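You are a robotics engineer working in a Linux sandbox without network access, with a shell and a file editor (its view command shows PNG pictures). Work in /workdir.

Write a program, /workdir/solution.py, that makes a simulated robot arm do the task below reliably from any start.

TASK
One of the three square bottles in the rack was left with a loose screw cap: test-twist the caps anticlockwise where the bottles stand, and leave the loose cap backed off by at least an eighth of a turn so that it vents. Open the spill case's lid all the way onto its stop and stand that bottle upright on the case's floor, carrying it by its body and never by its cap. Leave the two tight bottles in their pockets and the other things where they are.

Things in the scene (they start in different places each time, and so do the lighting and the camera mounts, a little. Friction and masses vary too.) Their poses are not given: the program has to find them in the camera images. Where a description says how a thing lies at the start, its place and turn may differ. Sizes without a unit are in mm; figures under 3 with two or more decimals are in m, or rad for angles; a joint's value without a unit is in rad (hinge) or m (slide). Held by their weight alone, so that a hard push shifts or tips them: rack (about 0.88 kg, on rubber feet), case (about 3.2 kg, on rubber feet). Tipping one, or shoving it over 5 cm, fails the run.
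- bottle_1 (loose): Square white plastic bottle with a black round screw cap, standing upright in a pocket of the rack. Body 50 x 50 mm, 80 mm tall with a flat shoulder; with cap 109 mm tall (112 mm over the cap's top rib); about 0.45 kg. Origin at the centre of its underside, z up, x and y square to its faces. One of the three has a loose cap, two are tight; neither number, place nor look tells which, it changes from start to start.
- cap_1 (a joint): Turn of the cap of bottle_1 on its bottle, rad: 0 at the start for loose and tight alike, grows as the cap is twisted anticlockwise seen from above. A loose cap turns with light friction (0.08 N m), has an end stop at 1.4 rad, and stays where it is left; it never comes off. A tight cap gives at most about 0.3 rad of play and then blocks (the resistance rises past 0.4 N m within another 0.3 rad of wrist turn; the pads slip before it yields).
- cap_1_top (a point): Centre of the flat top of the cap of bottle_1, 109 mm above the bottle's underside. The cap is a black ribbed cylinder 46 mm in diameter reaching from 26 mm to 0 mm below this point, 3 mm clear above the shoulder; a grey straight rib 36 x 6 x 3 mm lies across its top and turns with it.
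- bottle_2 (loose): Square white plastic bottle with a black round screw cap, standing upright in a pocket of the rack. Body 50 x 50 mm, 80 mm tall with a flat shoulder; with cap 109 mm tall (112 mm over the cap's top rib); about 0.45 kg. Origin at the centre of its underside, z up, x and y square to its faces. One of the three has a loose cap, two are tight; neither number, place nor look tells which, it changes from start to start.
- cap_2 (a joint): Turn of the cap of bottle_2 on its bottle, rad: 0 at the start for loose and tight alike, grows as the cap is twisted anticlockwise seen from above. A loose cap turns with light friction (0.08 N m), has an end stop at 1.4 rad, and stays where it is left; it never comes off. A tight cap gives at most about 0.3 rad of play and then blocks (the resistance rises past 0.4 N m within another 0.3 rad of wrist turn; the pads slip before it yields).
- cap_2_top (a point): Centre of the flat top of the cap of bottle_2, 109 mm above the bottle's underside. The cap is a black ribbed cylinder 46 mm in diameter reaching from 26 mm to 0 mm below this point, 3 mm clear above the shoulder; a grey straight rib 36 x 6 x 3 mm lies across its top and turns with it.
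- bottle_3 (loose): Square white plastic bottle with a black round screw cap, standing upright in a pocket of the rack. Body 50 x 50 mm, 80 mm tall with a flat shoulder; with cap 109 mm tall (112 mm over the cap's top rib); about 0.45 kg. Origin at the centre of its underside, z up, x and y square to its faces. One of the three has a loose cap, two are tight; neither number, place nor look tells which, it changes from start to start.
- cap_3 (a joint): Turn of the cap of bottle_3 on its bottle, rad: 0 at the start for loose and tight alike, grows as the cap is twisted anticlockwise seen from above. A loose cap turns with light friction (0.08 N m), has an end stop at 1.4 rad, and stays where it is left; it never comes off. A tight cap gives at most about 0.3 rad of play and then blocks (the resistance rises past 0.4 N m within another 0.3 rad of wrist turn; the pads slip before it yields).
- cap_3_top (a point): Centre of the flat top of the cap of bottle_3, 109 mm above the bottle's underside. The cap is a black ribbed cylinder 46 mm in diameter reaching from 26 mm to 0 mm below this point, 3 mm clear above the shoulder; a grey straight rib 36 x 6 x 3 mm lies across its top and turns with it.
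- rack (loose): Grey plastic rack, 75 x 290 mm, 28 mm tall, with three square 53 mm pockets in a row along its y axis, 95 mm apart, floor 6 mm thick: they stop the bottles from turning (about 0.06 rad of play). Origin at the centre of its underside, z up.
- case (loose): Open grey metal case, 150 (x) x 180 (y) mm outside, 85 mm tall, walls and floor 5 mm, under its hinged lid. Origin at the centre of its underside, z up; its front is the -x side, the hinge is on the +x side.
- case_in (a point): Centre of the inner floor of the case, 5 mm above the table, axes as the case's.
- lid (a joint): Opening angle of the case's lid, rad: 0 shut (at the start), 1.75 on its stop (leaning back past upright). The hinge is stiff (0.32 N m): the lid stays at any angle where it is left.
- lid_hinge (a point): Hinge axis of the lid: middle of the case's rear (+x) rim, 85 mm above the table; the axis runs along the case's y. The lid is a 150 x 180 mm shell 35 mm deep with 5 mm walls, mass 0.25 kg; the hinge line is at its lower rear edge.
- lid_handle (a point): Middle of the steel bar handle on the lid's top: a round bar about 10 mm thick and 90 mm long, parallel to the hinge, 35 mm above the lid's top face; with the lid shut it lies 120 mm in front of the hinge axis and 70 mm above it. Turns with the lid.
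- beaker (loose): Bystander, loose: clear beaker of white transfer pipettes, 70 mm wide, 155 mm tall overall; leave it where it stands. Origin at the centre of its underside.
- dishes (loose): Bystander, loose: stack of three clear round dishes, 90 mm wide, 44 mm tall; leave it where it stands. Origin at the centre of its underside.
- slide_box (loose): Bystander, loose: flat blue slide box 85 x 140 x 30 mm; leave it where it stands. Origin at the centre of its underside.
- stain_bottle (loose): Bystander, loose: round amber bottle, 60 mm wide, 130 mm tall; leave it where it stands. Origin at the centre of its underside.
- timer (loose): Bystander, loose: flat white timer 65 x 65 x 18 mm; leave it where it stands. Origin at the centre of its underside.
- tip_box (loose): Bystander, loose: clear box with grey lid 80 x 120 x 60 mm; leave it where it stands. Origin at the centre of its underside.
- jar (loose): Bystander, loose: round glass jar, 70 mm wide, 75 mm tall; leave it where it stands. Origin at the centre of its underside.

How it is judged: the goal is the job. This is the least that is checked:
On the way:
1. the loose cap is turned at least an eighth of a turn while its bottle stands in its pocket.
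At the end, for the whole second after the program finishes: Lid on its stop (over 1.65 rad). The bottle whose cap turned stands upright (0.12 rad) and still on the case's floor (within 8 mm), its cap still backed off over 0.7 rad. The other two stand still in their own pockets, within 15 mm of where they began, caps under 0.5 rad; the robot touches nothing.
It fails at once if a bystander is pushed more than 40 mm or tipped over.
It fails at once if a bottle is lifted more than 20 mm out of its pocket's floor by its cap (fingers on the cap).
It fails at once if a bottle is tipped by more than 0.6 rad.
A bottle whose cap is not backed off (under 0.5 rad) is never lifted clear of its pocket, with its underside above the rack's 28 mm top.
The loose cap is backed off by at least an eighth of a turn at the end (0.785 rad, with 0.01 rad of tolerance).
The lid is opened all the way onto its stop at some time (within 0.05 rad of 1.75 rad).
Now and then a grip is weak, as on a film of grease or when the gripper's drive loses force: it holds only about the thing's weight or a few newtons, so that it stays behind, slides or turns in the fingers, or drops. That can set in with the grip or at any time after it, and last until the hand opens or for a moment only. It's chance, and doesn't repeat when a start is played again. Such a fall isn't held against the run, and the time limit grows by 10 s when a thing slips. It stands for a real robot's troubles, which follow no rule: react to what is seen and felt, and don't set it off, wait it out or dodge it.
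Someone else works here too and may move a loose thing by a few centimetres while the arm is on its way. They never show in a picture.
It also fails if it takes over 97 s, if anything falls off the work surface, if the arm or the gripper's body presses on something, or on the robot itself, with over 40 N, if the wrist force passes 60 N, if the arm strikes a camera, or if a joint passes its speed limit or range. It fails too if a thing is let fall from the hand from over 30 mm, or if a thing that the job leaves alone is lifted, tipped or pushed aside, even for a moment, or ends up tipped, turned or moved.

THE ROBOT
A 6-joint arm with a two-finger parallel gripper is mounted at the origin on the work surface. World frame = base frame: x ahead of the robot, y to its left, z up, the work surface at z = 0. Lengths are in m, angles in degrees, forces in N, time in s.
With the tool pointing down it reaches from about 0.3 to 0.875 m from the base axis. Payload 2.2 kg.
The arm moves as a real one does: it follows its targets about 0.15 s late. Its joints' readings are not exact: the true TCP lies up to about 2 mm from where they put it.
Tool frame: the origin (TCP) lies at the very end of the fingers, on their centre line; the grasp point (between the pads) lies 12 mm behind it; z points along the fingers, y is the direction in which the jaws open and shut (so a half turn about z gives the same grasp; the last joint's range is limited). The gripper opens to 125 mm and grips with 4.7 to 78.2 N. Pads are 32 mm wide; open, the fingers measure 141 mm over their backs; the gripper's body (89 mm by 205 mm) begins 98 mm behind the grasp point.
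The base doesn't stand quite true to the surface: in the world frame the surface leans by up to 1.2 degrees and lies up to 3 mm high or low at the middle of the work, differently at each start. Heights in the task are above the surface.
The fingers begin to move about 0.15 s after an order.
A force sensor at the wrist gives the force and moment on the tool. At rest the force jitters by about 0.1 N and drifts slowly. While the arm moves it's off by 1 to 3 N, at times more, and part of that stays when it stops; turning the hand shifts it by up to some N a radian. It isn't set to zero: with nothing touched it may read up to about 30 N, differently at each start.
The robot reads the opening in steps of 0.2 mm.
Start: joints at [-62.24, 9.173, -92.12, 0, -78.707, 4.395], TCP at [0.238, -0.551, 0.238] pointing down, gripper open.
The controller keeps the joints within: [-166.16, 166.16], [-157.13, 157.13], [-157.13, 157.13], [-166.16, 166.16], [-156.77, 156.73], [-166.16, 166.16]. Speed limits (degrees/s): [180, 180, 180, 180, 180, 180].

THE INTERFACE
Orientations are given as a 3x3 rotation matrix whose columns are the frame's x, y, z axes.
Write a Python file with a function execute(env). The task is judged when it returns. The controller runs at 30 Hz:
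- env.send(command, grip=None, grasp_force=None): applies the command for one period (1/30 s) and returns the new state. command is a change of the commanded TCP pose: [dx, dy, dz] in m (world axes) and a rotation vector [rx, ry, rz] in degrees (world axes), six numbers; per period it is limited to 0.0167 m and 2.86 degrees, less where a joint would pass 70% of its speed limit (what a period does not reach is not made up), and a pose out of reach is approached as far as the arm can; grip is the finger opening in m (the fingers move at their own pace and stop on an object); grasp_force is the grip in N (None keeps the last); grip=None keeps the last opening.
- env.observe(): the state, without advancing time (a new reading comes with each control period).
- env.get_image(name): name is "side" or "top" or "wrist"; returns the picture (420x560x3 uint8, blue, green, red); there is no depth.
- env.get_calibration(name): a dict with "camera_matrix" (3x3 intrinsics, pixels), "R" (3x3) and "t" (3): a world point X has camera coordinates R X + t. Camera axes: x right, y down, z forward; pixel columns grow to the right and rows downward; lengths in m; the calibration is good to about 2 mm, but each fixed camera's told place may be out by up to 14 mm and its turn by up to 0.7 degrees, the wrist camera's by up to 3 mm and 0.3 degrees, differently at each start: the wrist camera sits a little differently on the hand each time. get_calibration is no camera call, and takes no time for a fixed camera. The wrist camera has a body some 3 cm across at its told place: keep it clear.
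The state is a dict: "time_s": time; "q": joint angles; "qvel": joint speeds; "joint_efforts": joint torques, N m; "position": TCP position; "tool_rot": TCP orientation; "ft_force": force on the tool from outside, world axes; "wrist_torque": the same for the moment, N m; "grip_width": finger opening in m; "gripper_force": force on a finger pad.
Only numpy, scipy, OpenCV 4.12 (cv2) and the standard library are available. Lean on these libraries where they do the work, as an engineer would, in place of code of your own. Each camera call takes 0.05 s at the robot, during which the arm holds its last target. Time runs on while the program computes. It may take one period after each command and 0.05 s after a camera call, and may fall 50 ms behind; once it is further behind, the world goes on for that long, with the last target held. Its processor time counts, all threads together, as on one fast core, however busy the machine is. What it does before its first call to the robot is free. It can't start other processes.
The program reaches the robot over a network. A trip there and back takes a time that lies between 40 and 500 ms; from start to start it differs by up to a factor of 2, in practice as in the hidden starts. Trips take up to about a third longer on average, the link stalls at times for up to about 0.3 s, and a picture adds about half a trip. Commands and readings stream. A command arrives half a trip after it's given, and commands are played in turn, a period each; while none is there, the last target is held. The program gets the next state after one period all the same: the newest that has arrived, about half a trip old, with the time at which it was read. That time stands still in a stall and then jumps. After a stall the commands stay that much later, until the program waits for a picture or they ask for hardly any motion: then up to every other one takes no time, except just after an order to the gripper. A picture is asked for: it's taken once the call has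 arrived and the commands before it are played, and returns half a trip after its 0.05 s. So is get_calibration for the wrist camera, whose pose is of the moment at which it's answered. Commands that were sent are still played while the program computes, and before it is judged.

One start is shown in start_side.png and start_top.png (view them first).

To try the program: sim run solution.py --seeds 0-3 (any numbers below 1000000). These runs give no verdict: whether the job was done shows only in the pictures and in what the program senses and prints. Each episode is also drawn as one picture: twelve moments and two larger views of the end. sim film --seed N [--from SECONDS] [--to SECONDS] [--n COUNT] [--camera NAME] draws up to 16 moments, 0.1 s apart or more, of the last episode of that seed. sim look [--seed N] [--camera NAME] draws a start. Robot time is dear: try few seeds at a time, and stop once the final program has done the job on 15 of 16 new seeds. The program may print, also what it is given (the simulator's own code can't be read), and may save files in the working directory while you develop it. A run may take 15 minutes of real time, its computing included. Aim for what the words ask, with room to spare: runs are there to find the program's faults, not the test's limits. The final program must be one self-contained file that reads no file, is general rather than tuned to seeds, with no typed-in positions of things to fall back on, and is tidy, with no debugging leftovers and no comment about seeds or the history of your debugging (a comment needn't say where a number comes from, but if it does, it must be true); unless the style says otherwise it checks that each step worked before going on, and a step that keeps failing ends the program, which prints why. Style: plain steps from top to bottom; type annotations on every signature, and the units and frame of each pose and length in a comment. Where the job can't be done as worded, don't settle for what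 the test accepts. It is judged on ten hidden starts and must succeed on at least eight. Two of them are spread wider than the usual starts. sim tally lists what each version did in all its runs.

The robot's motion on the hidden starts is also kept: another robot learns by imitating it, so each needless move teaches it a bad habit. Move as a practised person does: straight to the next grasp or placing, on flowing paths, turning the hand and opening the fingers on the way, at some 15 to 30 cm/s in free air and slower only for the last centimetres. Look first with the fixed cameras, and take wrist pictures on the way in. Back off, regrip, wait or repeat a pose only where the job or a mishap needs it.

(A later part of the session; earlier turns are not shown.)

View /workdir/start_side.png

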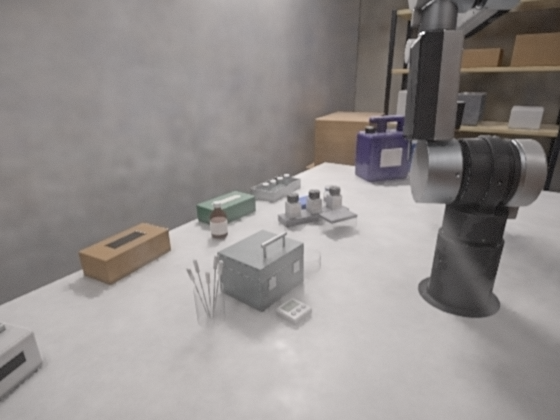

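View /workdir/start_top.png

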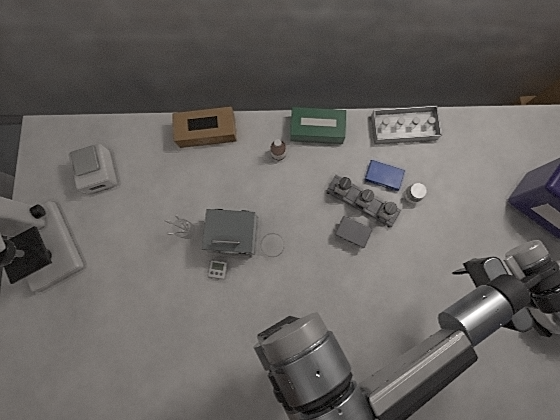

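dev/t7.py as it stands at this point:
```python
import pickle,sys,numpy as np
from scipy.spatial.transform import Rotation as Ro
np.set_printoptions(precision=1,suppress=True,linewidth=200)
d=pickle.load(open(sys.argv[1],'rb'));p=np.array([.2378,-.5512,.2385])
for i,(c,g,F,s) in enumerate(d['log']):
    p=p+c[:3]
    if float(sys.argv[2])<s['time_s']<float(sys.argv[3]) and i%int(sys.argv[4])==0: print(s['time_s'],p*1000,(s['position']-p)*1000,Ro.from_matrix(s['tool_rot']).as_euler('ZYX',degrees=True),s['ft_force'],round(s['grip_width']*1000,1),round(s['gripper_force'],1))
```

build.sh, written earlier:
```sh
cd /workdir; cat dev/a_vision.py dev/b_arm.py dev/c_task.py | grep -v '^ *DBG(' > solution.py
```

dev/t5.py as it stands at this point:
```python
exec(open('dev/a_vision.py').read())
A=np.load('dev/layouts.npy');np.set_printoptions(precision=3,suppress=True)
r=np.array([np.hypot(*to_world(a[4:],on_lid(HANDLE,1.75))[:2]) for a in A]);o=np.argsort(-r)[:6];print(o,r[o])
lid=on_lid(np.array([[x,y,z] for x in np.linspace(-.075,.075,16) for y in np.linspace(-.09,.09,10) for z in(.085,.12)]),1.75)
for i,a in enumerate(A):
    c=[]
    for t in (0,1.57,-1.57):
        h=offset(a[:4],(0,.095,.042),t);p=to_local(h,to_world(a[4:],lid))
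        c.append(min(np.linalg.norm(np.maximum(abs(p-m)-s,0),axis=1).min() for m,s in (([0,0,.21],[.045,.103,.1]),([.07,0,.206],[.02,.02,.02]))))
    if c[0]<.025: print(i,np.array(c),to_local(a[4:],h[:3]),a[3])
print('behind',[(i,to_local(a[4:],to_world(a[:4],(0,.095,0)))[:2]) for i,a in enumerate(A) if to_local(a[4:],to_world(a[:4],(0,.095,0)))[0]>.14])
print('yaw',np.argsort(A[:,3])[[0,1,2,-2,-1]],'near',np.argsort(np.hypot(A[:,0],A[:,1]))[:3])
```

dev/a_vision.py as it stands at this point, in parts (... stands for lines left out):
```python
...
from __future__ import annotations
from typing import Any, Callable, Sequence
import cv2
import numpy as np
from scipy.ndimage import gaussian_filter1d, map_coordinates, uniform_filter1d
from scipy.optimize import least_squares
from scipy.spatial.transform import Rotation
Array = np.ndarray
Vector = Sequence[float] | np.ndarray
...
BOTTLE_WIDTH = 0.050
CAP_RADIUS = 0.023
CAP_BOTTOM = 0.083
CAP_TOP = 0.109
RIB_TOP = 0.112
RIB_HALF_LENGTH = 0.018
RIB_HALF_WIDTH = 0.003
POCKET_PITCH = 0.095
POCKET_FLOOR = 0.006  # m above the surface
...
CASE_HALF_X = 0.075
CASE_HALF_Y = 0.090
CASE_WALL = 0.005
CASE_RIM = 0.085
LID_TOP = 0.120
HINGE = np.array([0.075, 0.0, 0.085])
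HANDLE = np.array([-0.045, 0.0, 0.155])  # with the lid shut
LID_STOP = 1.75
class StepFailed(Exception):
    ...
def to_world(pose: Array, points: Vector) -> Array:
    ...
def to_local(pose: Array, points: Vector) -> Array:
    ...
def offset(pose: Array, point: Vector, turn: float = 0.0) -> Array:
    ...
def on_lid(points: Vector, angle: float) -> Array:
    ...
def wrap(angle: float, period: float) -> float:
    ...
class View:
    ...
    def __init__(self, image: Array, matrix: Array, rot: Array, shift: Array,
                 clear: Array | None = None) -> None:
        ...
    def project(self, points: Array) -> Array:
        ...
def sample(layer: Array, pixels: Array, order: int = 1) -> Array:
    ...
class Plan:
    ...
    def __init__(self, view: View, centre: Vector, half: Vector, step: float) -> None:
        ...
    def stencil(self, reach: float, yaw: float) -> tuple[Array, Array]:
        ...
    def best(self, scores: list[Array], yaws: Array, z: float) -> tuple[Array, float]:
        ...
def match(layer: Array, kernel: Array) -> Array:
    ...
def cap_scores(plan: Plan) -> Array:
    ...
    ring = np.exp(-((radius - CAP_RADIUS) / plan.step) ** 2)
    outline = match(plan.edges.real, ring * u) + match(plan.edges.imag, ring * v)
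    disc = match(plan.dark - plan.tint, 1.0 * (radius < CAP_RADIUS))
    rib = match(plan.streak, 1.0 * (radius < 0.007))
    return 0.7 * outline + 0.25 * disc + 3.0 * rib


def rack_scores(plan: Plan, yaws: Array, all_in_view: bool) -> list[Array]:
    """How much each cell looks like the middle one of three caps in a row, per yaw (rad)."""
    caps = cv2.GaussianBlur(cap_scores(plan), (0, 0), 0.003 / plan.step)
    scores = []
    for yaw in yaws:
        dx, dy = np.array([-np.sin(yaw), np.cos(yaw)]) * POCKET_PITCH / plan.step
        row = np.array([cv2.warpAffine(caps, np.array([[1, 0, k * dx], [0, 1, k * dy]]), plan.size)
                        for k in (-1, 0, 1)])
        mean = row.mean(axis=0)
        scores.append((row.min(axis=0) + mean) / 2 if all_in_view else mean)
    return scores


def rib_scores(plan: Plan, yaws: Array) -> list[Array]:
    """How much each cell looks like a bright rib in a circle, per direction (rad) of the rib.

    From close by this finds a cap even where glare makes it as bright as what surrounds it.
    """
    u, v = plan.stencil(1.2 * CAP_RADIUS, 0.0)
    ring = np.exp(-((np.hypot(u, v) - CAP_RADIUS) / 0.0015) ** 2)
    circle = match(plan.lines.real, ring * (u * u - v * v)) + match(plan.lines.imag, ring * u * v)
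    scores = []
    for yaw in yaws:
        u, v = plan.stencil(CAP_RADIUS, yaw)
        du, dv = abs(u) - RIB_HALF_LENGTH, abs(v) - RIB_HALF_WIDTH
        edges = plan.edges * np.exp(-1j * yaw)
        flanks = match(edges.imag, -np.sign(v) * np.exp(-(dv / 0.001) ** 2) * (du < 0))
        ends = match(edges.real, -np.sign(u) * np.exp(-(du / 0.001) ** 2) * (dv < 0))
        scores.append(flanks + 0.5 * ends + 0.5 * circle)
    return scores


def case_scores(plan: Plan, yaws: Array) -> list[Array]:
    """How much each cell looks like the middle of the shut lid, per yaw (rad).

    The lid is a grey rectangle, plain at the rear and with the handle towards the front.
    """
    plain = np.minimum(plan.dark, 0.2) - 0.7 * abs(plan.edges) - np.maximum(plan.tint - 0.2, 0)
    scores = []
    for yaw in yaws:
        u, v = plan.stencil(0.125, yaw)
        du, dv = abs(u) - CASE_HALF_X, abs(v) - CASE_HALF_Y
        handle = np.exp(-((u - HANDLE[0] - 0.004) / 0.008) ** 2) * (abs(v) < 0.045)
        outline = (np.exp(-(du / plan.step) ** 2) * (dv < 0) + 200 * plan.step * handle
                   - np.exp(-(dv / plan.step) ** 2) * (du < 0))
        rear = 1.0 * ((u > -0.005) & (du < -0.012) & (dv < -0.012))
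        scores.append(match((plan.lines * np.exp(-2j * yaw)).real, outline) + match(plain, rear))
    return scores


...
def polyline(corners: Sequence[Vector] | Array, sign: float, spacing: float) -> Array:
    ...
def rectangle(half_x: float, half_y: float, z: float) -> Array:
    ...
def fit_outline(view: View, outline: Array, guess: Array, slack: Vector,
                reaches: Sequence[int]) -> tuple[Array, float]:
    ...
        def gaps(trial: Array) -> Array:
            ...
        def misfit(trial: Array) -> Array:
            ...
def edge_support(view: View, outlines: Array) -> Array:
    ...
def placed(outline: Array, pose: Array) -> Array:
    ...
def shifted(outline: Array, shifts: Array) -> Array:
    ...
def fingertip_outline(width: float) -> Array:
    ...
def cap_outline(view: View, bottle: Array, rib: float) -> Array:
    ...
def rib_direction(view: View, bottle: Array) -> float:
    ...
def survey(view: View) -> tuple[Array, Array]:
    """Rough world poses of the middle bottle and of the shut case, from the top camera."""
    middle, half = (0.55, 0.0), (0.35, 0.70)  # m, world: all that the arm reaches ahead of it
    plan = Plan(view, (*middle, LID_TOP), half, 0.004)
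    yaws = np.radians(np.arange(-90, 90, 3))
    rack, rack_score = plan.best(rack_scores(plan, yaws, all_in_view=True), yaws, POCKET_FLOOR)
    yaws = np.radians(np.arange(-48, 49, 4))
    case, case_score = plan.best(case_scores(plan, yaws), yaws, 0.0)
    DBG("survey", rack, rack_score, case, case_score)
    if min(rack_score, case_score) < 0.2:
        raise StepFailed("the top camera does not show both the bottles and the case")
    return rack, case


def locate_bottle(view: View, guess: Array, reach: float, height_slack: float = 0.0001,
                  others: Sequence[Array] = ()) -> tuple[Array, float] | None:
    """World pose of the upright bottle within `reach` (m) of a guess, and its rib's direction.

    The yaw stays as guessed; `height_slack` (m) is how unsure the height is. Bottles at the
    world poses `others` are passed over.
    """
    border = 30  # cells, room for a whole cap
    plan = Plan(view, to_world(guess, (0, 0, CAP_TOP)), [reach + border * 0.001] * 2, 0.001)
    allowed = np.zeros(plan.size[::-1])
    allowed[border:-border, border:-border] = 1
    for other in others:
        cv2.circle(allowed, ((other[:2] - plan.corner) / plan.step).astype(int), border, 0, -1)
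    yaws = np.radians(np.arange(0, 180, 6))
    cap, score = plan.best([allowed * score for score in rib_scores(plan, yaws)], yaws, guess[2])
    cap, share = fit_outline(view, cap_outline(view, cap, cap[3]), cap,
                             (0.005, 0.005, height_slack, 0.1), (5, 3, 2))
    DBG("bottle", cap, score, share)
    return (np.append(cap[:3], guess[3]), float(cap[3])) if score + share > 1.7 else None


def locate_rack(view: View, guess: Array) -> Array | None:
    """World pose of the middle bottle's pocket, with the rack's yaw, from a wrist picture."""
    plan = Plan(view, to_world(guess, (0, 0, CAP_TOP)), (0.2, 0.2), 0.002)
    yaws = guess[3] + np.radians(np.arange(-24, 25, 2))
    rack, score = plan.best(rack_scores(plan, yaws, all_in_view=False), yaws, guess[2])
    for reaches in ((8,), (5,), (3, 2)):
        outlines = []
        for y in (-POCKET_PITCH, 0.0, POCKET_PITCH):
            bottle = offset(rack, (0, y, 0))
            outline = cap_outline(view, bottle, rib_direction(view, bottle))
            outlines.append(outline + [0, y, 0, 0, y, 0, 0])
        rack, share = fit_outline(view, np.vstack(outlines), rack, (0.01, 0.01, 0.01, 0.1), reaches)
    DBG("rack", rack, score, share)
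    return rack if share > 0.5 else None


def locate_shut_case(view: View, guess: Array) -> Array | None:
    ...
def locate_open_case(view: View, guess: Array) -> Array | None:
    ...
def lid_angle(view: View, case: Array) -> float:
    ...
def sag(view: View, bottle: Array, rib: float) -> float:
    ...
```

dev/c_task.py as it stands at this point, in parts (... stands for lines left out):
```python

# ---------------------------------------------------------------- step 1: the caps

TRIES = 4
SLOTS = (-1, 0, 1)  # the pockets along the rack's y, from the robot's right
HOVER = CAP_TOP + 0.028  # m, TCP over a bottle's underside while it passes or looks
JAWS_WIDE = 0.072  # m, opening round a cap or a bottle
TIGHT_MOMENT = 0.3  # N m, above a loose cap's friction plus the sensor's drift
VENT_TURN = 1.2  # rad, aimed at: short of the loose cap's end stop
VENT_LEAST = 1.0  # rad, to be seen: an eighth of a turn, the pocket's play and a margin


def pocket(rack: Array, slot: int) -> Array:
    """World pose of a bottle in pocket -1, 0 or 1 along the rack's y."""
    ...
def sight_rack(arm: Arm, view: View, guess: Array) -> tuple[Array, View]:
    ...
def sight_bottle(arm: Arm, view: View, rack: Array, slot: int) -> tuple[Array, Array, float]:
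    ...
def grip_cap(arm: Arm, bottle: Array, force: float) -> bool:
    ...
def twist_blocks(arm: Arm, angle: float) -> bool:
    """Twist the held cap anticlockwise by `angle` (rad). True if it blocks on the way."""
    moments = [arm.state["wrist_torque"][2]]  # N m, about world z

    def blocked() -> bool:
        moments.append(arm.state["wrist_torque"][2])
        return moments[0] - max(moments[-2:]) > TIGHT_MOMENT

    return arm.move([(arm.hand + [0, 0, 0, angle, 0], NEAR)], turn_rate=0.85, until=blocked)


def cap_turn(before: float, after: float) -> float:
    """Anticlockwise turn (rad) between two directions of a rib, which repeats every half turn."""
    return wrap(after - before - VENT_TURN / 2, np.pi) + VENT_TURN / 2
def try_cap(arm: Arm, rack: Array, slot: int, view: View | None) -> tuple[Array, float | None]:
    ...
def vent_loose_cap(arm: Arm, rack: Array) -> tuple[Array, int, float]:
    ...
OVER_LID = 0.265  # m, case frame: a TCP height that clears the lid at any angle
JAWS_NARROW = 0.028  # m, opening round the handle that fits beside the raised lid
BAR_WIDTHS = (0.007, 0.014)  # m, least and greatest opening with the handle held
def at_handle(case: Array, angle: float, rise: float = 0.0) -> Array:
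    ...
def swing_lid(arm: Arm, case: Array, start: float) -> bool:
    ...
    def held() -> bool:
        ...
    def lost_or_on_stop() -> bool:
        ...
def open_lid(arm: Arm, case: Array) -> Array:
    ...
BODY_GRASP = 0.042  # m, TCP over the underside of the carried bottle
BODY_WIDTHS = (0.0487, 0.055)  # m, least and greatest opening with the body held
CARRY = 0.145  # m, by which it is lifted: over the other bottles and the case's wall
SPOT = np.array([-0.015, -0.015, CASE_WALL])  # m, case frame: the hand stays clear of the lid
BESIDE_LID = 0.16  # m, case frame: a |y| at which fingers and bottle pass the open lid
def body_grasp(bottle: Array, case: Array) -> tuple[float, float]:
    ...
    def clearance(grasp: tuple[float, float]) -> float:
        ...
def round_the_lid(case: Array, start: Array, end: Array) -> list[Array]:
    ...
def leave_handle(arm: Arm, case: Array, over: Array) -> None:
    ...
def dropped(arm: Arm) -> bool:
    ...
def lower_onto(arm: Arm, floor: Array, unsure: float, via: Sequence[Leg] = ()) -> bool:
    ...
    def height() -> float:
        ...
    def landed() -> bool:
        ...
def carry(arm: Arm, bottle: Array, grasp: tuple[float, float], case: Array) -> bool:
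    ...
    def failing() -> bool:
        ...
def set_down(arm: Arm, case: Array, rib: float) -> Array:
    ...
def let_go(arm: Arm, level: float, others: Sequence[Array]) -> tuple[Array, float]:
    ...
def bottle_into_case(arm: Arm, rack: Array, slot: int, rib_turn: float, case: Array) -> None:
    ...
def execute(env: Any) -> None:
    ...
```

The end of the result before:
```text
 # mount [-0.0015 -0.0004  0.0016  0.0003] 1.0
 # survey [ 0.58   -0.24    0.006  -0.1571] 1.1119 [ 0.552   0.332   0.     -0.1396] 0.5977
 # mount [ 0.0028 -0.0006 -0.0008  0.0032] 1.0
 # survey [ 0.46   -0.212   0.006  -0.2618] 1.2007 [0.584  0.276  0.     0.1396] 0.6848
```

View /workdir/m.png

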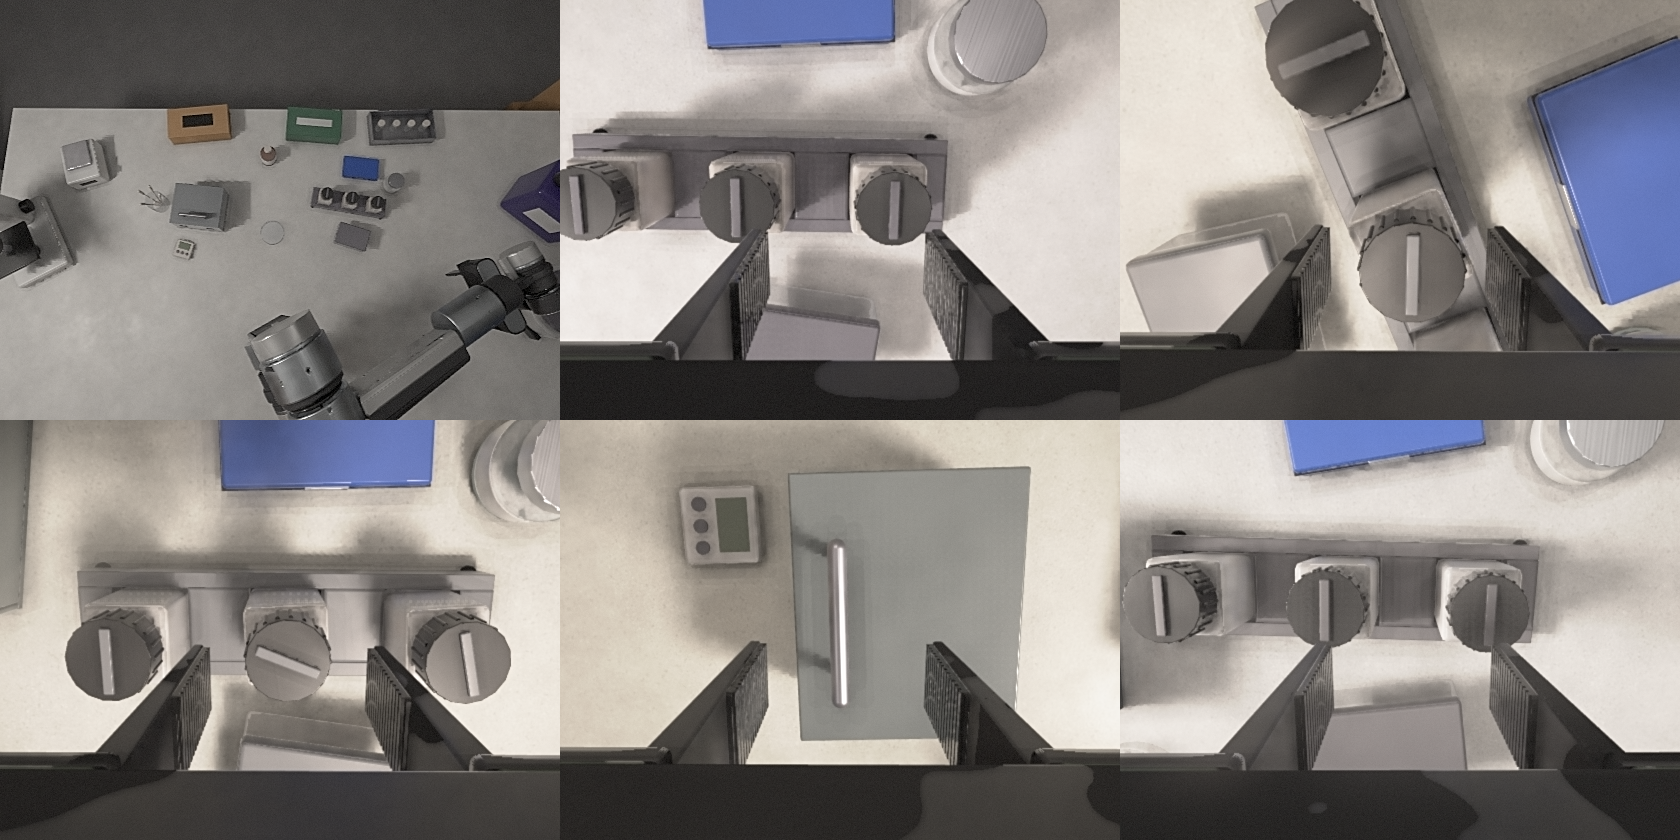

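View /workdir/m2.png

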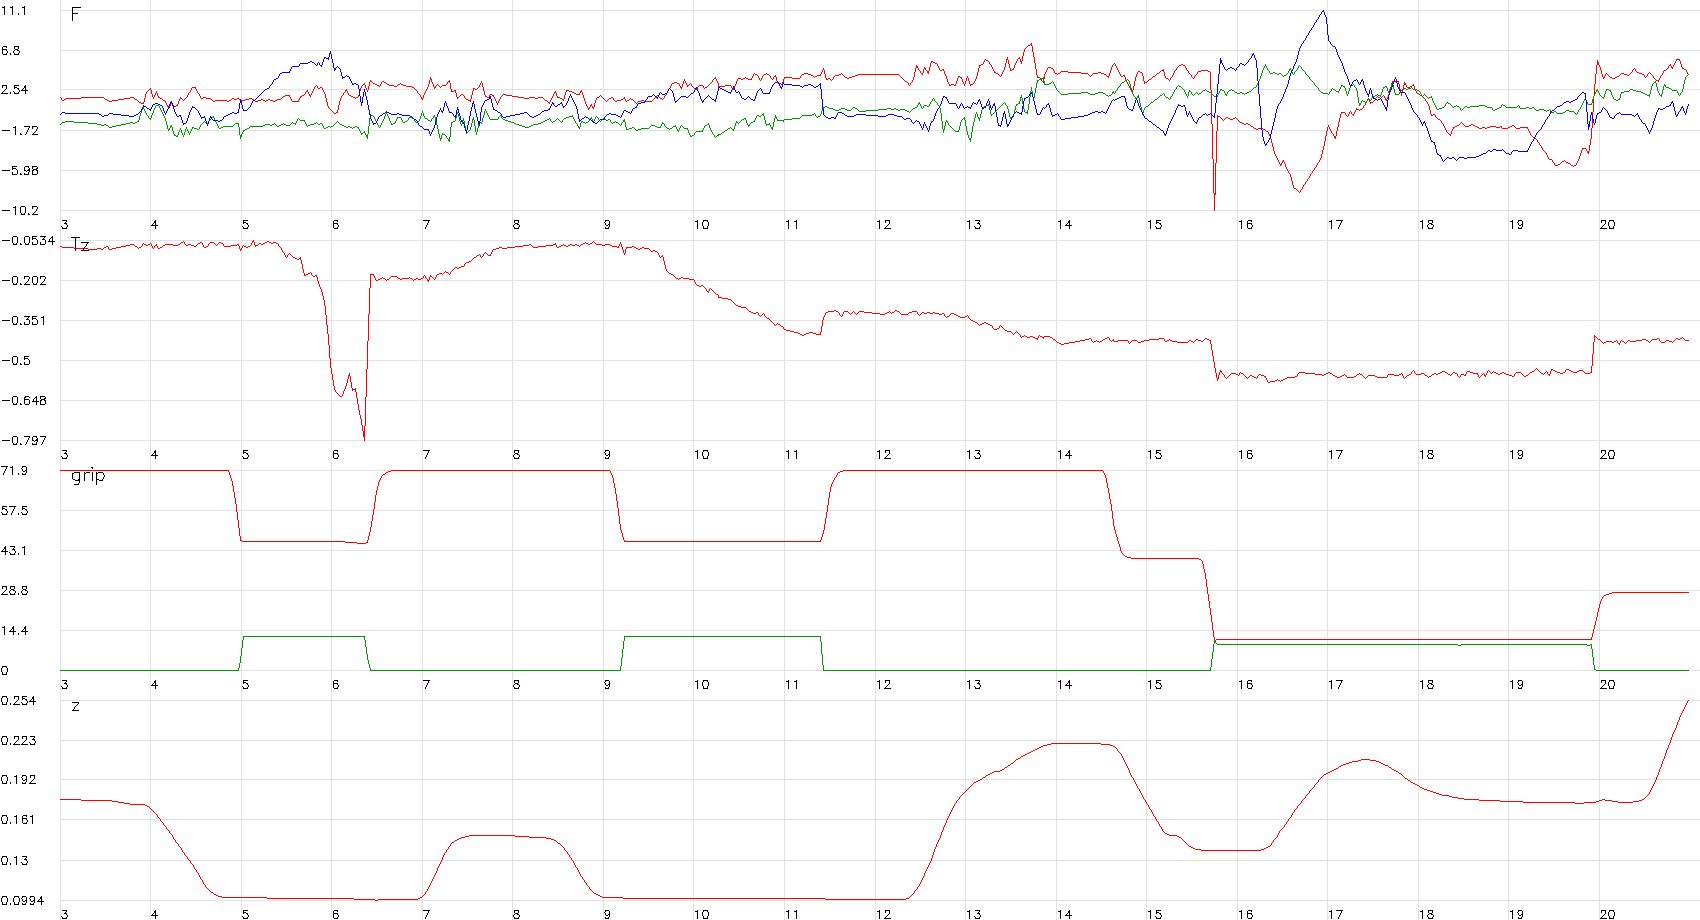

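```bash
cd /workdir; python3 - <<'E'
s=open('dev/a_vision.py').read()
s=s.replace('''def rack_scores(plan: Plan, yaws: Array, all_in_view: bool) -> list[Array]:
    """How much each cell looks like the middle one of three caps in a row, per yaw (rad)."""
    caps = cv2.GaussianBlur(cap_scores(plan), (0, 0), 0.003 / plan.step)
''','''def rack_scores(plan: Plan, caps: Array, yaws: Array, all_in_view: bool) -> list[Array]:
    """From scores for single caps, those for the middle one of three in a row, per yaw (rad)."""
''')
s=s.replace("    rack, rack_score = plan.best(rack_scores(plan, yaws, all_in_view=True), yaws, POCKET_FLOOR)","    caps = cv2.GaussianBlur(cap_scores(plan), (0, 0), 0.75)\n    rack, rack_score = plan.best(rack_scores(plan, caps, yaws, True), yaws, POCKET_FLOOR)")
s=s.replace("""(0.2, 0.2), 0.002)
    yaws = guess[3] + np.radians(np.arange(-24, 25, 2))
    rack, score = plan.best(rack_scores(plan, yaws, all_in_view=False), yaws, guess[2])""","""(0.17, 0.19), 0.0015)
    ribs = np.max(rib_scores(plan, guess[3] + np.radians(np.arange(0, 180, 10))), axis=0)
    caps = cv2.GaussianBlur(cv2.dilate(ribs ** 2, np.ones((3, 3))), (0, 0), 1.0)
    yaws = guess[3] + np.radians(np.arange(-24, 25, 1.5))
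    rack, score = plan.best(rack_scores(plan, caps, yaws, False), yaws, guess[2])""")
s=s.replace("(dv / 0.001)","(dv / plan.step)").replace("(du / 0.001)","(du / plan.step)")
s=s.replace("return rack if share > 0.5 else None","return rack if share > 0.62 else None").replace("score + share > 1.7","score + share > 1.65")
open('dev/a_vision.py','w').write(s)
s=open('dev/c_task.py').read()
s=s.replace("TIGHT_MOMENT = 0.3  # N m, above a loose cap's friction plus the sensor's drift","TIGHT_RISE = 0.24  # N m within TIGHT_SPAN: steeper than a loose cap's friction and sensor drift\nTIGHT_SPAN = 0.2  # rad")
a=s.index("    moments = [arm");b=s.index("    return arm.move([(arm.hand + [0, 0, 0, angle")
s=s[:a]+'''    readings: list[tuple[float, float]] = []  # the last joint (rad), moment about world z (N m)

    def blocked() -> bool:
        joint, moment = np.radians(arm.state["q"][5]), arm.state["wrist_torque"][2]
        readings.append((joint, moment))
        return max(m for q, m in readings if abs(q - joint) < TIGHT_SPAN) - moment > TIGHT_RISE

'''+s[b:]
open('dev/c_task.py','w').write(s)
E
cat > dev/t9.py <<'E'
exec(''.join(open('dev/%s.py'%n).read() for n in('a_vision','b_arm','c_task','dbg','replay')))
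L=[]
def DBG(*a): L.append(a)
np.set_printoptions(precision=2,suppress=True,linewidth=200);rng=np.random.default_rng(0)
for f in sorted(glob.glob('data/r_*'))[int(sys.argv[1]):]:
    d,V=load(f);c=d['cal']['top'][0][0]
    r,k=survey(View(d['pics'][0][1],c['camera_matrix'],c['R'],c['t']))
    S=[l[3] for l in d['log']];seg=[];R=[]
    for s in S:
        if .044<s['grip_width']<.0475 and s['gripper_force']>8: seg.append((np.radians(s['q'][5]),s['wrist_torque'][2]))
        elif seg:
            R.append(max(max(m for q,m in seg[:i+1] if abs(q-j)<.2)-mm for i,(j,mm) in enumerate(seg)));seg=[]
    P=[np.zeros(4)]+[np.r_[rng.uniform(-.04,.04,2),0,rng.uniform(-.15,.15)] for _ in range(3)]
    A=[];B=[];vc=[v for v in V if v.state['position'][2]>.202][0]
    for e in P:
        t=time.process_time();locate_rack(V[0],r+e);t=time.process_time()-t;A.append(np.r_[L[-1][1]*1e3,L[-1][2:]])
        locate_shut_case(vc,k+e);B.append(np.r_[L[-1][1]*1e3,L[-1][2:]])
    A=np.array(A);B=np.array(B)
    print(f[7:16],np.array(R),'rack',A[0,:2]-r[:2]*1e3,np.ptp(A,axis=0)[:3].max().round(1),A.min(0)[4:],'case',B[0,:2]-k[:2]*1e3,np.ptp(B,axis=0)[:3].max().round(1),B.min(0)[4:],round(t,2))
E
bash dev/build.sh; python3 dev/t9.py 3
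```

```text
218498183 [0.49 0.43 0.12] rack [-9.03 -0.29] 0.0 [1.51 0.96] case [-15.34  -3.33] 0.1 [0.43 0.91] 0.24
219352134 [0.42 0.11] rack [-1.95  8.27] 0.0 [1.84 0.97] case [-0.57  7.06] 0.1 [0.37 0.93] 0.23
219362547 [0.38 0.41 0.08] rack [3.95 1.7 ] 0.0 [1.69 0.97] case [-1.68  3.26] 0.1 [0.55 0.99] 0.23
219364499 [0.4  0.39 0.11] rack [10.31 -8.62] 0.0 [1.53 0.98] case [ 7.81 -3.73] 0.0 [0.43 0.96] 0.24
219672077 [0.1] rack [  2.82 -12.95] 0.0 [1.69 0.99] case [  5.22 -13.47] 0.0 [0.31 0.81] 0.23
219673738 [0.15] rack [ 0.73 -7.62] 0.0 [1.56 0.97] case [-0.32 -2.48] 0.0 [0.39 1.  ] 0.25
219680855 [0.42 0.11] rack [5.62 8.83] 0.2 [1.65 0.98] case [-2.07  5.57] 0.0 [0.43 1.  ] 0.22
219684194 [0.43 0.12 0.01] rack [ 0.53 10.54] 0.0 [1.72 0.96] case [-3.01 10.66] 0.0 [0.46 0.97] 0.22
219699600 [0.15] rack [2.6  3.62] 0.0 [1.53 0.95] case [6.27 8.65] 0.9 [0.48 0.92] 0.23
219706872 [0.43 0.12] rack [18.3  -2.45] 0.0 [1.82 0.98] case [14.87  6.69] 0.0 [0.41 0.98] 0.23
219945434 [0.12] rack [11.94  8.51] 0.0 [1.41 0.85] case [7.77 7.83] 0.0 [0.55 1.  ] 0.26
219945691 [0.12] rack [  3.15 -12.11] 0.0 [1.14 0.92] case [  4.38 -12.21] 0.0 [0.67 1.  ] 0.24
219953437 [0.45 0.12] rack [  3.31 -13.13] 0.0 [1.8  0.95] case [ 4.25 -9.71] 0.0 [0.4  0.89] 0.23
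219964039 [0.41 0.42 0.11] rack [-2.23  3.96] 0.0 [1.93 0.99] case [-5.28  9.17] 0.1 [0.41 0.91] 0.22
219972782 [0.13] rack [-5.15  5.45] 0.0 [1.18 0.87] case [-6.96  5.98] 0.1 [0.54 1.  ] 0.24
219984129 [0.44 0.12] rack [  3.31 -22.36] 0.0 [1.53 0.95] case [  2.79 -22.39] 0.9 [0.34 0.89] 0.24
219989855 [0.41 0.09] rack [-9.83 10.9 ] 0.0 [1.37 0.97] case [-14.55   6.89] 0.0 [0.43 0.96] 0.22
220014717 [0.44 0.42 0.09] rack [ 2.07 -2.01] 0.0 [1.76 0.98] case [-2.36 -3.29] 2.1 [0.46 0.74] 0.23
```

```bash
cd /workdir; cat > dev/go.sh <<'E'
cd /workdir; bash dev/build.sh || exit; cat dev/a_vision.py dev/b_arm.py dev/c_task.py dev/dbg.py $2 dev/rec.py > dev/run.py; sim run dev/run.py --seeds $1 | cut -c1-170 | grep -v "drawn\|printed\|# mount" | sed 's/peaks (.*)://'
E
bash dev/go.sh 27,206
```

```text
seed 27: ran (41.13 s, 1.43 s of it while the program computed)
   {'wrist_N': 16.21, 'joint_speed': 0.59}
     # survey [ 0.56   -0.168   0.006  -0.0524] 1.0164 [ 0.54    0.116   0.     -0.2094] 0.6969
     # rack [ 0.5577 -0.164   0.0082 -0.0433] 2.0519 0.9929
     # bottle [ 0.5536 -0.2589  0.0082 -0.0481] 1.738 1.0
     # twist 5.5833 True True 0.5667 12.0121
    Cap 1 from the right is tight.
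     # bottle [ 0.5571 -0.1634  0.0082 -0.0485] 1.723 1.0
     # twist 9.7667 True True 0.5667 12.0078
    Cap 2 from the right is tight.
     # bottle [ 0.5612 -0.0687  0.0082 -0.0447] 1.7485 0.9904
     # twist 14.7667 True False 1.2 11.9895
     # bottle [ 0.5616 -0.0694  0.0082  1.135 ] 1.6061 0.9808
    Cap 3 from the right is loose: backed off by 1.18 rad.
     # case [ 0.5351  0.1251  0.005  -0.1886] 0.4304 0.9658
     # swing 22.3667 True 0.0106 [-0.0015  0.0019 -0.0154] 2.9771 8.2081
    The lid is on its stop.
     # bottle [ 0.562  -0.0691  0.0082  1.1466] 1.7104 0.9904
     # body 27.0333 0.0508 19.5539 (1.5707963267948966, 0.0)
     # carry failed 27.275 0.05 8.0851 [0.0013 0.0007 0.0001]
     # down 29.0417 False -0.0314
     # bottle [ 0.5618 -0.07    0.0064  1.1024] 1.6426 0.9712
    The bottle did not come along: taking it again.
     # body 32.525 0.0508 19.581 (1.5707963267948966, 0.0)
     # open case [ 0.5337  0.1256  0.0049 -0.1889] 0.7538
     # sag [-0.004   0.0004 -0.012 ] [-0.0026  0.0009 -0.0061 -0.0094] 0.94
     # down 37.7667 True -0.006
     # bottle [0.517  0.1134 0.0078 2.5359] 1.472 0.9519
    The bottle stands in the case.
    LOG /workdir/data/r_220149726.pkl
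seed 206: ran (28.62 s, 1.04 s of it while the program computed)
   {'wrist_N': 17.6, 'joint_speed': 0.27}
     # survey [ 0.5    -0.14    0.006  -0.0524] 0.9672 [0.528 0.14  0.    0.   ] 0.594
     # rack [ 0.5055 -0.146   0.0054 -0.0467] 2.0458 0.9721
     # bottle [ 0.5011 -0.241   0.0054 -0.0581] 1.4604 0.9604
     # twist 6.775 True False 1.2 12.0229
     # bottle [ 0.501  -0.2411  0.0054  1.1535] 1.5361 0.9327
    Cap 1 from the right is loose: backed off by 1.21 rad.
     # case [ 0.5352  0.1393 -0.0001 -0.0073] 0.4581 0.9862
     # swing 14.9333 True 0.0106 [-0.0017  0.0014 -0.0153] 2.4109 7.2371
    The lid is on its stop.
     # bottle [ 0.5013 -0.2408  0.0054  1.1448] 1.3136 0.9808
     # body 20.2167 0.0514 19.2705 (0.0, 0.0)
     # open case [ 0.5356  0.1394 -0.0001 -0.0134] 0.8254
     # sag [-0.002  -0.0001  0.004 ] [-0.0011  0.0008  0.0066 -0.0922] 0.775
     # down 25.2833 True 0.0005
     # bottle [0.5211 0.1248 0.0026 1.1251] 1.2913 0.9615
    The bottle stands in the case.
    LOG /workdir/data/r_220114876.pkl
2 run
```

```bash
cd /workdir; python3 dev/t7.py data/r_220149726.pkl 26.8 29.6 2; python3 dev/t7.py data/r_220149726.pkl 36.3 38.3 2; python3 dev/plot.py data/r_220149726.pkl 24 41
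```

View /workdir/m.png

```text
26.8083 [562.5 -68.8  50.1] [0.6 0.4 0.8] [ 88.3  -0.  180. ] [-7.3  2.1  2. ] 70.9 0.0
26.875 [562.5 -68.8  50.1] [0.8 0.3 0.8] [ 88.3  -0.  179.9] [-7.4  2.2  2.1] 58.9 0.0
26.9333 [562.5 -68.8  50.1] [0.6 0.4 0.8] [ 88.3  -0.  180. ] [-10.    2.9   2.6] 51.2 1.7
27.0 [562.5 -68.8  50.1] [0.6 0.4 0.7] [ 88.3  -0.  180. ] [-8.   2.6  3.6] 50.8 19.6
27.075 [562.5 -68.8  50.2] [0.6 0.4 0.7] [ 88.3  -0.  180. ] [-8.   2.7  4.6] 50.8 19.6
27.1333 [562.5 -68.8  50.9] [ 0.7  0.4 -0. ] [ 88.3  -0.  180. ] [-8.2  2.4  2.9] 50.2 0.1
27.2083 [562.5 -68.8  52.8] [ 0.9  0.3 -2.4] [ 88.3  -0.  179.9] [-6.9  2.5  2.3] 50.0 8.6
27.275 [562.5 -68.8  56.2] [ 0.8  0.3 -5.9] [ 88.3  -0.  179.9] [-7.1  2.3  1.9] 50.0 8.1
27.325 [562.5 -68.8  56.1] [ 0.9  0.3 -5.8] [ 88.3  -0.  179.9] [-6.7  2.4  1.5] 50.0 8.1
27.4083 [562.5 -68.8  55.8] [-0.3  0.4 -4.3] [  88.3   -0.  -180. ] [-6.8  2.8  0.7] 50.0 8.1
27.4667 [562.5 -68.8  55.1] [-0.5  0.4 -2. ] [  88.3   -0.  -179.9] [-6.5  2.5  1.7] 50.0 8.1
27.5417 [562.5 -68.8  54.2] [-0.5  0.4  0.2] [  88.3   -0.  -180. ] [-7.   2.2  1.5] 50.0 8.1
27.6083 [562.5 -68.8  53.2] [-0.5  0.4  1.3] [  88.3   -0.  -180. ] [-6.9  2.4  1.8] 50.0 8.1
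27.675 [562.5 -68.8  52.4] [-0.4  0.4  2.2] [  88.3   -0.  -180. ] [-6.8  2.3  1.6] 50.0 8.1
27.7417 [562.5 -68.8  51.5] [-0.4  0.4  3. ] [  88.3   -0.  -179.9] [-7.1  2.4  2.7] 50.0 8.1
27.8083 [562.5 -68.8  50.7] [-0.4  0.4  3.2] [  88.3   -0.  -179.9] [-7.3  2.3  2.9] 50.0 8.1
27.8667 [562.5 -68.8  49.9] [-0.3  0.4  3.1] [  88.3   -0.  -179.9] [-6.6  2.4  2.9] 50.0 8.1
27.9417 [562.5 -68.8  49.1] [-0.1  0.4  3. ] [  88.3   -0.  -179.9] [-7.6  2.5  2.6] 50.0 8.1
28.0083 [562.5 -68.8  48.3] [-0.   0.4  3. ] [  88.3   -0.  -179.9] [-8.1  2.8  2.8] 50.0 8.1
28.075 [562.5 -68.8  47.5] [0.  0.4 3. ] [  88.3   -0.  -179.9] [-8.7  2.2  2.8] 50.0 8.1
28.1333 [562.5 -68.8  46.7] [0.2 0.4 3.1] [  88.3   -0.  -179.9] [-8.9  2.4  2.8] 50.0 8.1
28.2083 [562.5 -68.8  45.9] [0.5 0.4 3. ] [  88.3   -0.  -180. ] [-8.4  2.4  2.7] 50.0 8.1
28.275 [562.5 -68.8  45.1] [0.5 0.4 2.8] [  88.3   -0.  -180. ] [-8.5  2.   2.7] 50.0 8.1
28.3417 [562.5 -68.8  44.3] [0.5 0.4 2.7] [ 88.3  -0.  180. ] [-8.2  2.5  2.7] 50.0 8.1
28.4 [562.5 -68.8  43.5] [0.5 0.4 2.8] [ 88.3  -0.  180. ] [-8.5  2.3  2.9] 50.0 8.1
28.475 [562.5 -68.8  42.7] [0.5 0.4 2.6] [ 88.3  -0.  180. ] [-8.3  2.1  2.5] 50.0 8.1
28.5417 [562.5 -68.8  41.9] [0.4 0.4 2.6] [ 88.3  -0.  180. ] [-7.9  2.5  2.9] 50.0 8.1
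28.6083 [562.5 -68.8  41.1] [0.5 0.4 2.6] [ 88.3  -0.  180. ] [-7.7  2.4  3. ] 50.0 8.1
28.6667 [562.5 -68.8  40.3] [0.5 0.3 2.7] [ 88.3  -0.  180. ] [-7.9  2.4  2.7] 50.0 8.1
28.7417 [562.5 -68.8  39.6] [0.4 0.4 2.5] [ 88.3  -0.  180. ] [-8.1  2.2  2.5] 50.0 8.1
28.8083 [562.5 -68.8  38.9] [0.4 0.4 2.4] [ 88.3  -0.  180. ] [-8.   2.4  2.8] 50.0 8.1
28.8667 [562.5 -68.8  38.5] [0.5 0.4 2.1] [ 88.3  -0.  180. ] [-7.9  2.4  2.7] 50.0 8.1
28.9417 [562.5 -68.8  38.2] [0.4 0.3 1.5] [ 88.3  -0.  180. ] [-7.7  2.2  2.8] 50.0 8.1
29.0083 [562.5 -68.8  38.1] [0.4 0.4 0.9] [ 88.3  -0.  180. ] [-7.7  2.3  2.6] 50.0 8.1
29.0667 [562.5 -68.8  38.1] [0.4 0.4 0.5] [ 88.3  -0.  180. ] [-7.5  2.5  2.8] 50.0 8.1
29.1417 [562.5 -68.8  38.1] [0.4 0.3 0.3] [ 88.3  -0.  180. ] [-7.5  2.4  2.7] 50.0 8.1
29.2083 [562.5 -68.8  38.1] [0.4 0.4 0.2] [ 88.3  -0.  180. ] [-7.5  2.4  2.7] 50.0 8.1
29.2667 [562.5 -68.8  38.1] [0.4 0.3 0.1] [ 88.3  -0.  180. ] [-7.2  2.3  2.5] 50.4 0.0
29.3417 [562.5 -68.8  38.1] [ 0.   0.4 -0.1] [  88.3   -0.  -180. ] [-7.6  2.4  1.8] 62.8 0.0
29.4 [562.5 -68.8  38.8] [-0.1  0.4 -0.9] [  88.3   -0.  -180. ] [-7.5  2.2  2. ] 69.3 0.0
29.475 [562.5 -68.8  41.6] [ 0.   0.4 -3.6] [  88.3   -0.  -180. ] [-7.3  2.2  2.1] 71.5 0.0
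29.5417 [562.5 -68.8  47.6] [ 0.   0.4 -9.6] [  88.3   -0.  -180. ] [-7.4  2.2  2.2] 71.9 0.0
36.3333 [516.7 114.  118.9] [ 0.1  0.2 35.8] [-10.7   0.  180. ] [-3.7  3.  -3.3] 50.6 19.6
36.3917 [516.7 114.  107. ] [-0.1  0.1 37.3] [-10.7   0.1 179.9] [-2.6  2.  -3.1] 50.6 19.6
36.4667 [516.7 114.   96. ] [ 0.   0.2 35.1] [-10.7   0.1 180. ] [-2.9  1.9 -3.3] 50.6 19.6
36.5167 [516.7 114.   86.6] [ 0.   0.2 35.5] [-10.7   0.1 179.9] [-3.2  1.2 -3.7] 50.6 19.6
36.6 [516.7 114.   79.3] [-0.2  0.2 28.1] [-10.7   0.1 179.9] [-3.2  3.1 -3.2] 50.6 19.6
36.6667 [516.7 114.   73.7] [-0.5  0.  22.7] [-10.7   0.1 179.9] [-3.6  2.6 -3.4] 50.6 19.6
36.7333 [516.7 114.   69.2] [-0.8 -0.1 17.9] [-10.7   0.2 179.9] [-2.8  1.8 -3. ] 50.6 19.6
36.8 [516.7 114.   65.4] [-0.7 -0.1 14.4] [-10.7   0.1 179.9] [-2.4  1.  -1.9] 50.6 19.6
36.8667 [516.7 114.   62.4] [-0.2  0.1 12. ] [-10.7   0.1 179.9] [-3.8  1.5 -2.1] 50.6 19.6
36.9333 [516.7 114.   60.2] [0.4 0.3 9.9] [-10.7  -0.  180. ] [-2.5  2.2 -2.6] 50.6 19.6
37.0 [516.7 114.   58.5] [0.6 0.3 8. ] [-10.7  -0.  180. ] [-2.3  1.4 -2.4] 50.6 19.6
37.0667 [516.7 114.   57. ] [0.5 0.3 6.5] [-10.7  -0.  180. ] [-3.   2.  -1.9] 50.6 19.6
37.1167 [516.7 114.   55.7] [0.4 0.3 5.8] [-10.7  -0.  180. ] [-2.5  1.8 -2.4] 50.6 19.6
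37.1833 [516.7 114.   54.7] [0.5 0.3 4.9] [ -10.7   -0.1 -180. ] [-2.7  1.8 -2.2] 50.6 19.6
37.2667 [516.7 114.   53.9] [0.6 0.3 3.8] [ -10.7   -0.1 -180. ] [-2.5  1.7 -2. ] 50.6 19.6
37.3333 [516.7 114.   53.1] [0.6 0.3 3.3] [ -10.7   -0.1 -180. ] [-2.1  1.8 -2.2] 50.6 19.6
37.4 [516.7 114.   52.3] [0.5 0.3 3. ] [-10.7  -0.1 180. ] [-3.2  1.5 -2.3] 50.6 19.6
37.4667 [516.7 114.   51.5] [0.5 0.3 2.8] [-10.7  -0.1 180. ] [-2.9  1.4 -2.5] 50.6 19.6
37.5333 [516.7 114.   50.7] [0.4 0.4 2.7] [ -10.7   -0.  -180. ] [-2.8  1.8 -2.1] 50.6 19.6
37.5333 [516.7 114.   49.9] [0.4 0.4 3.5] [ -10.7   -0.  -180. ] [-2.8  1.8 -2.1] 50.6 19.6
37.5333 [516.7 114.   49.1] [0.4 0.4 4.3] [ -10.7   -0.  -180. ] [-2.8  1.8 -2.1] 50.6 19.6
37.5333 [516.7 114.   48.3] [0.4 0.4 5.1] [ -10.7   -0.  -180. ] [-2.8  1.8 -2.1] 50.6 19.6
37.8 [518.  114.7  52. ] [-0.5 -0.3  0.1] [ -10.7   -0.1 -180. ] [-4.6  1.3  5.6] 50.6 19.6
37.8583 [518.  114.7  52. ] [-0.4 -0.3  0. ] [ -10.7   -0.1 -180. ] [-4.8  0.9  7.1] 50.6 19.6
37.925 [518.  114.7  52. ] [-0.4 -0.4  0. ] [ -10.7   -0.1 -180. ] [-5.8  0.8 11.2] 50.6 19.6
37.9917 [518.  114.7  52. ] [-0.3 -0.4 -0.1] [-10.7  -0.1 180. ] [-6.8  0.2 14.8] 50.6 19.6
38.0667 [518.  114.7  52. ] [ 0.3 -0.3 -0.2] [ -10.7   -0.1 -180. ] [-6.2  0.5 16. ] 50.6 19.7
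38.1333 [518.  114.7  52. ] [ 0.3 -0.2 -0.4] [ -10.7   -0.1 -180. ] [-5.7  0.8 14.4] 50.4 19.7
38.1917 [518.  114.7  52. ] [ 0.3 -0.2 -0.4] [ -10.7   -0.1 -180. ] [-5.6  0.3 12.3] 50.4 19.7
38.2667 [518.  114.7  52. ] [-0.   0.1 -1.2] [ -10.7   -0.1 -180. ] [-3.3  2.2  2.1] 58.1 0.0
```

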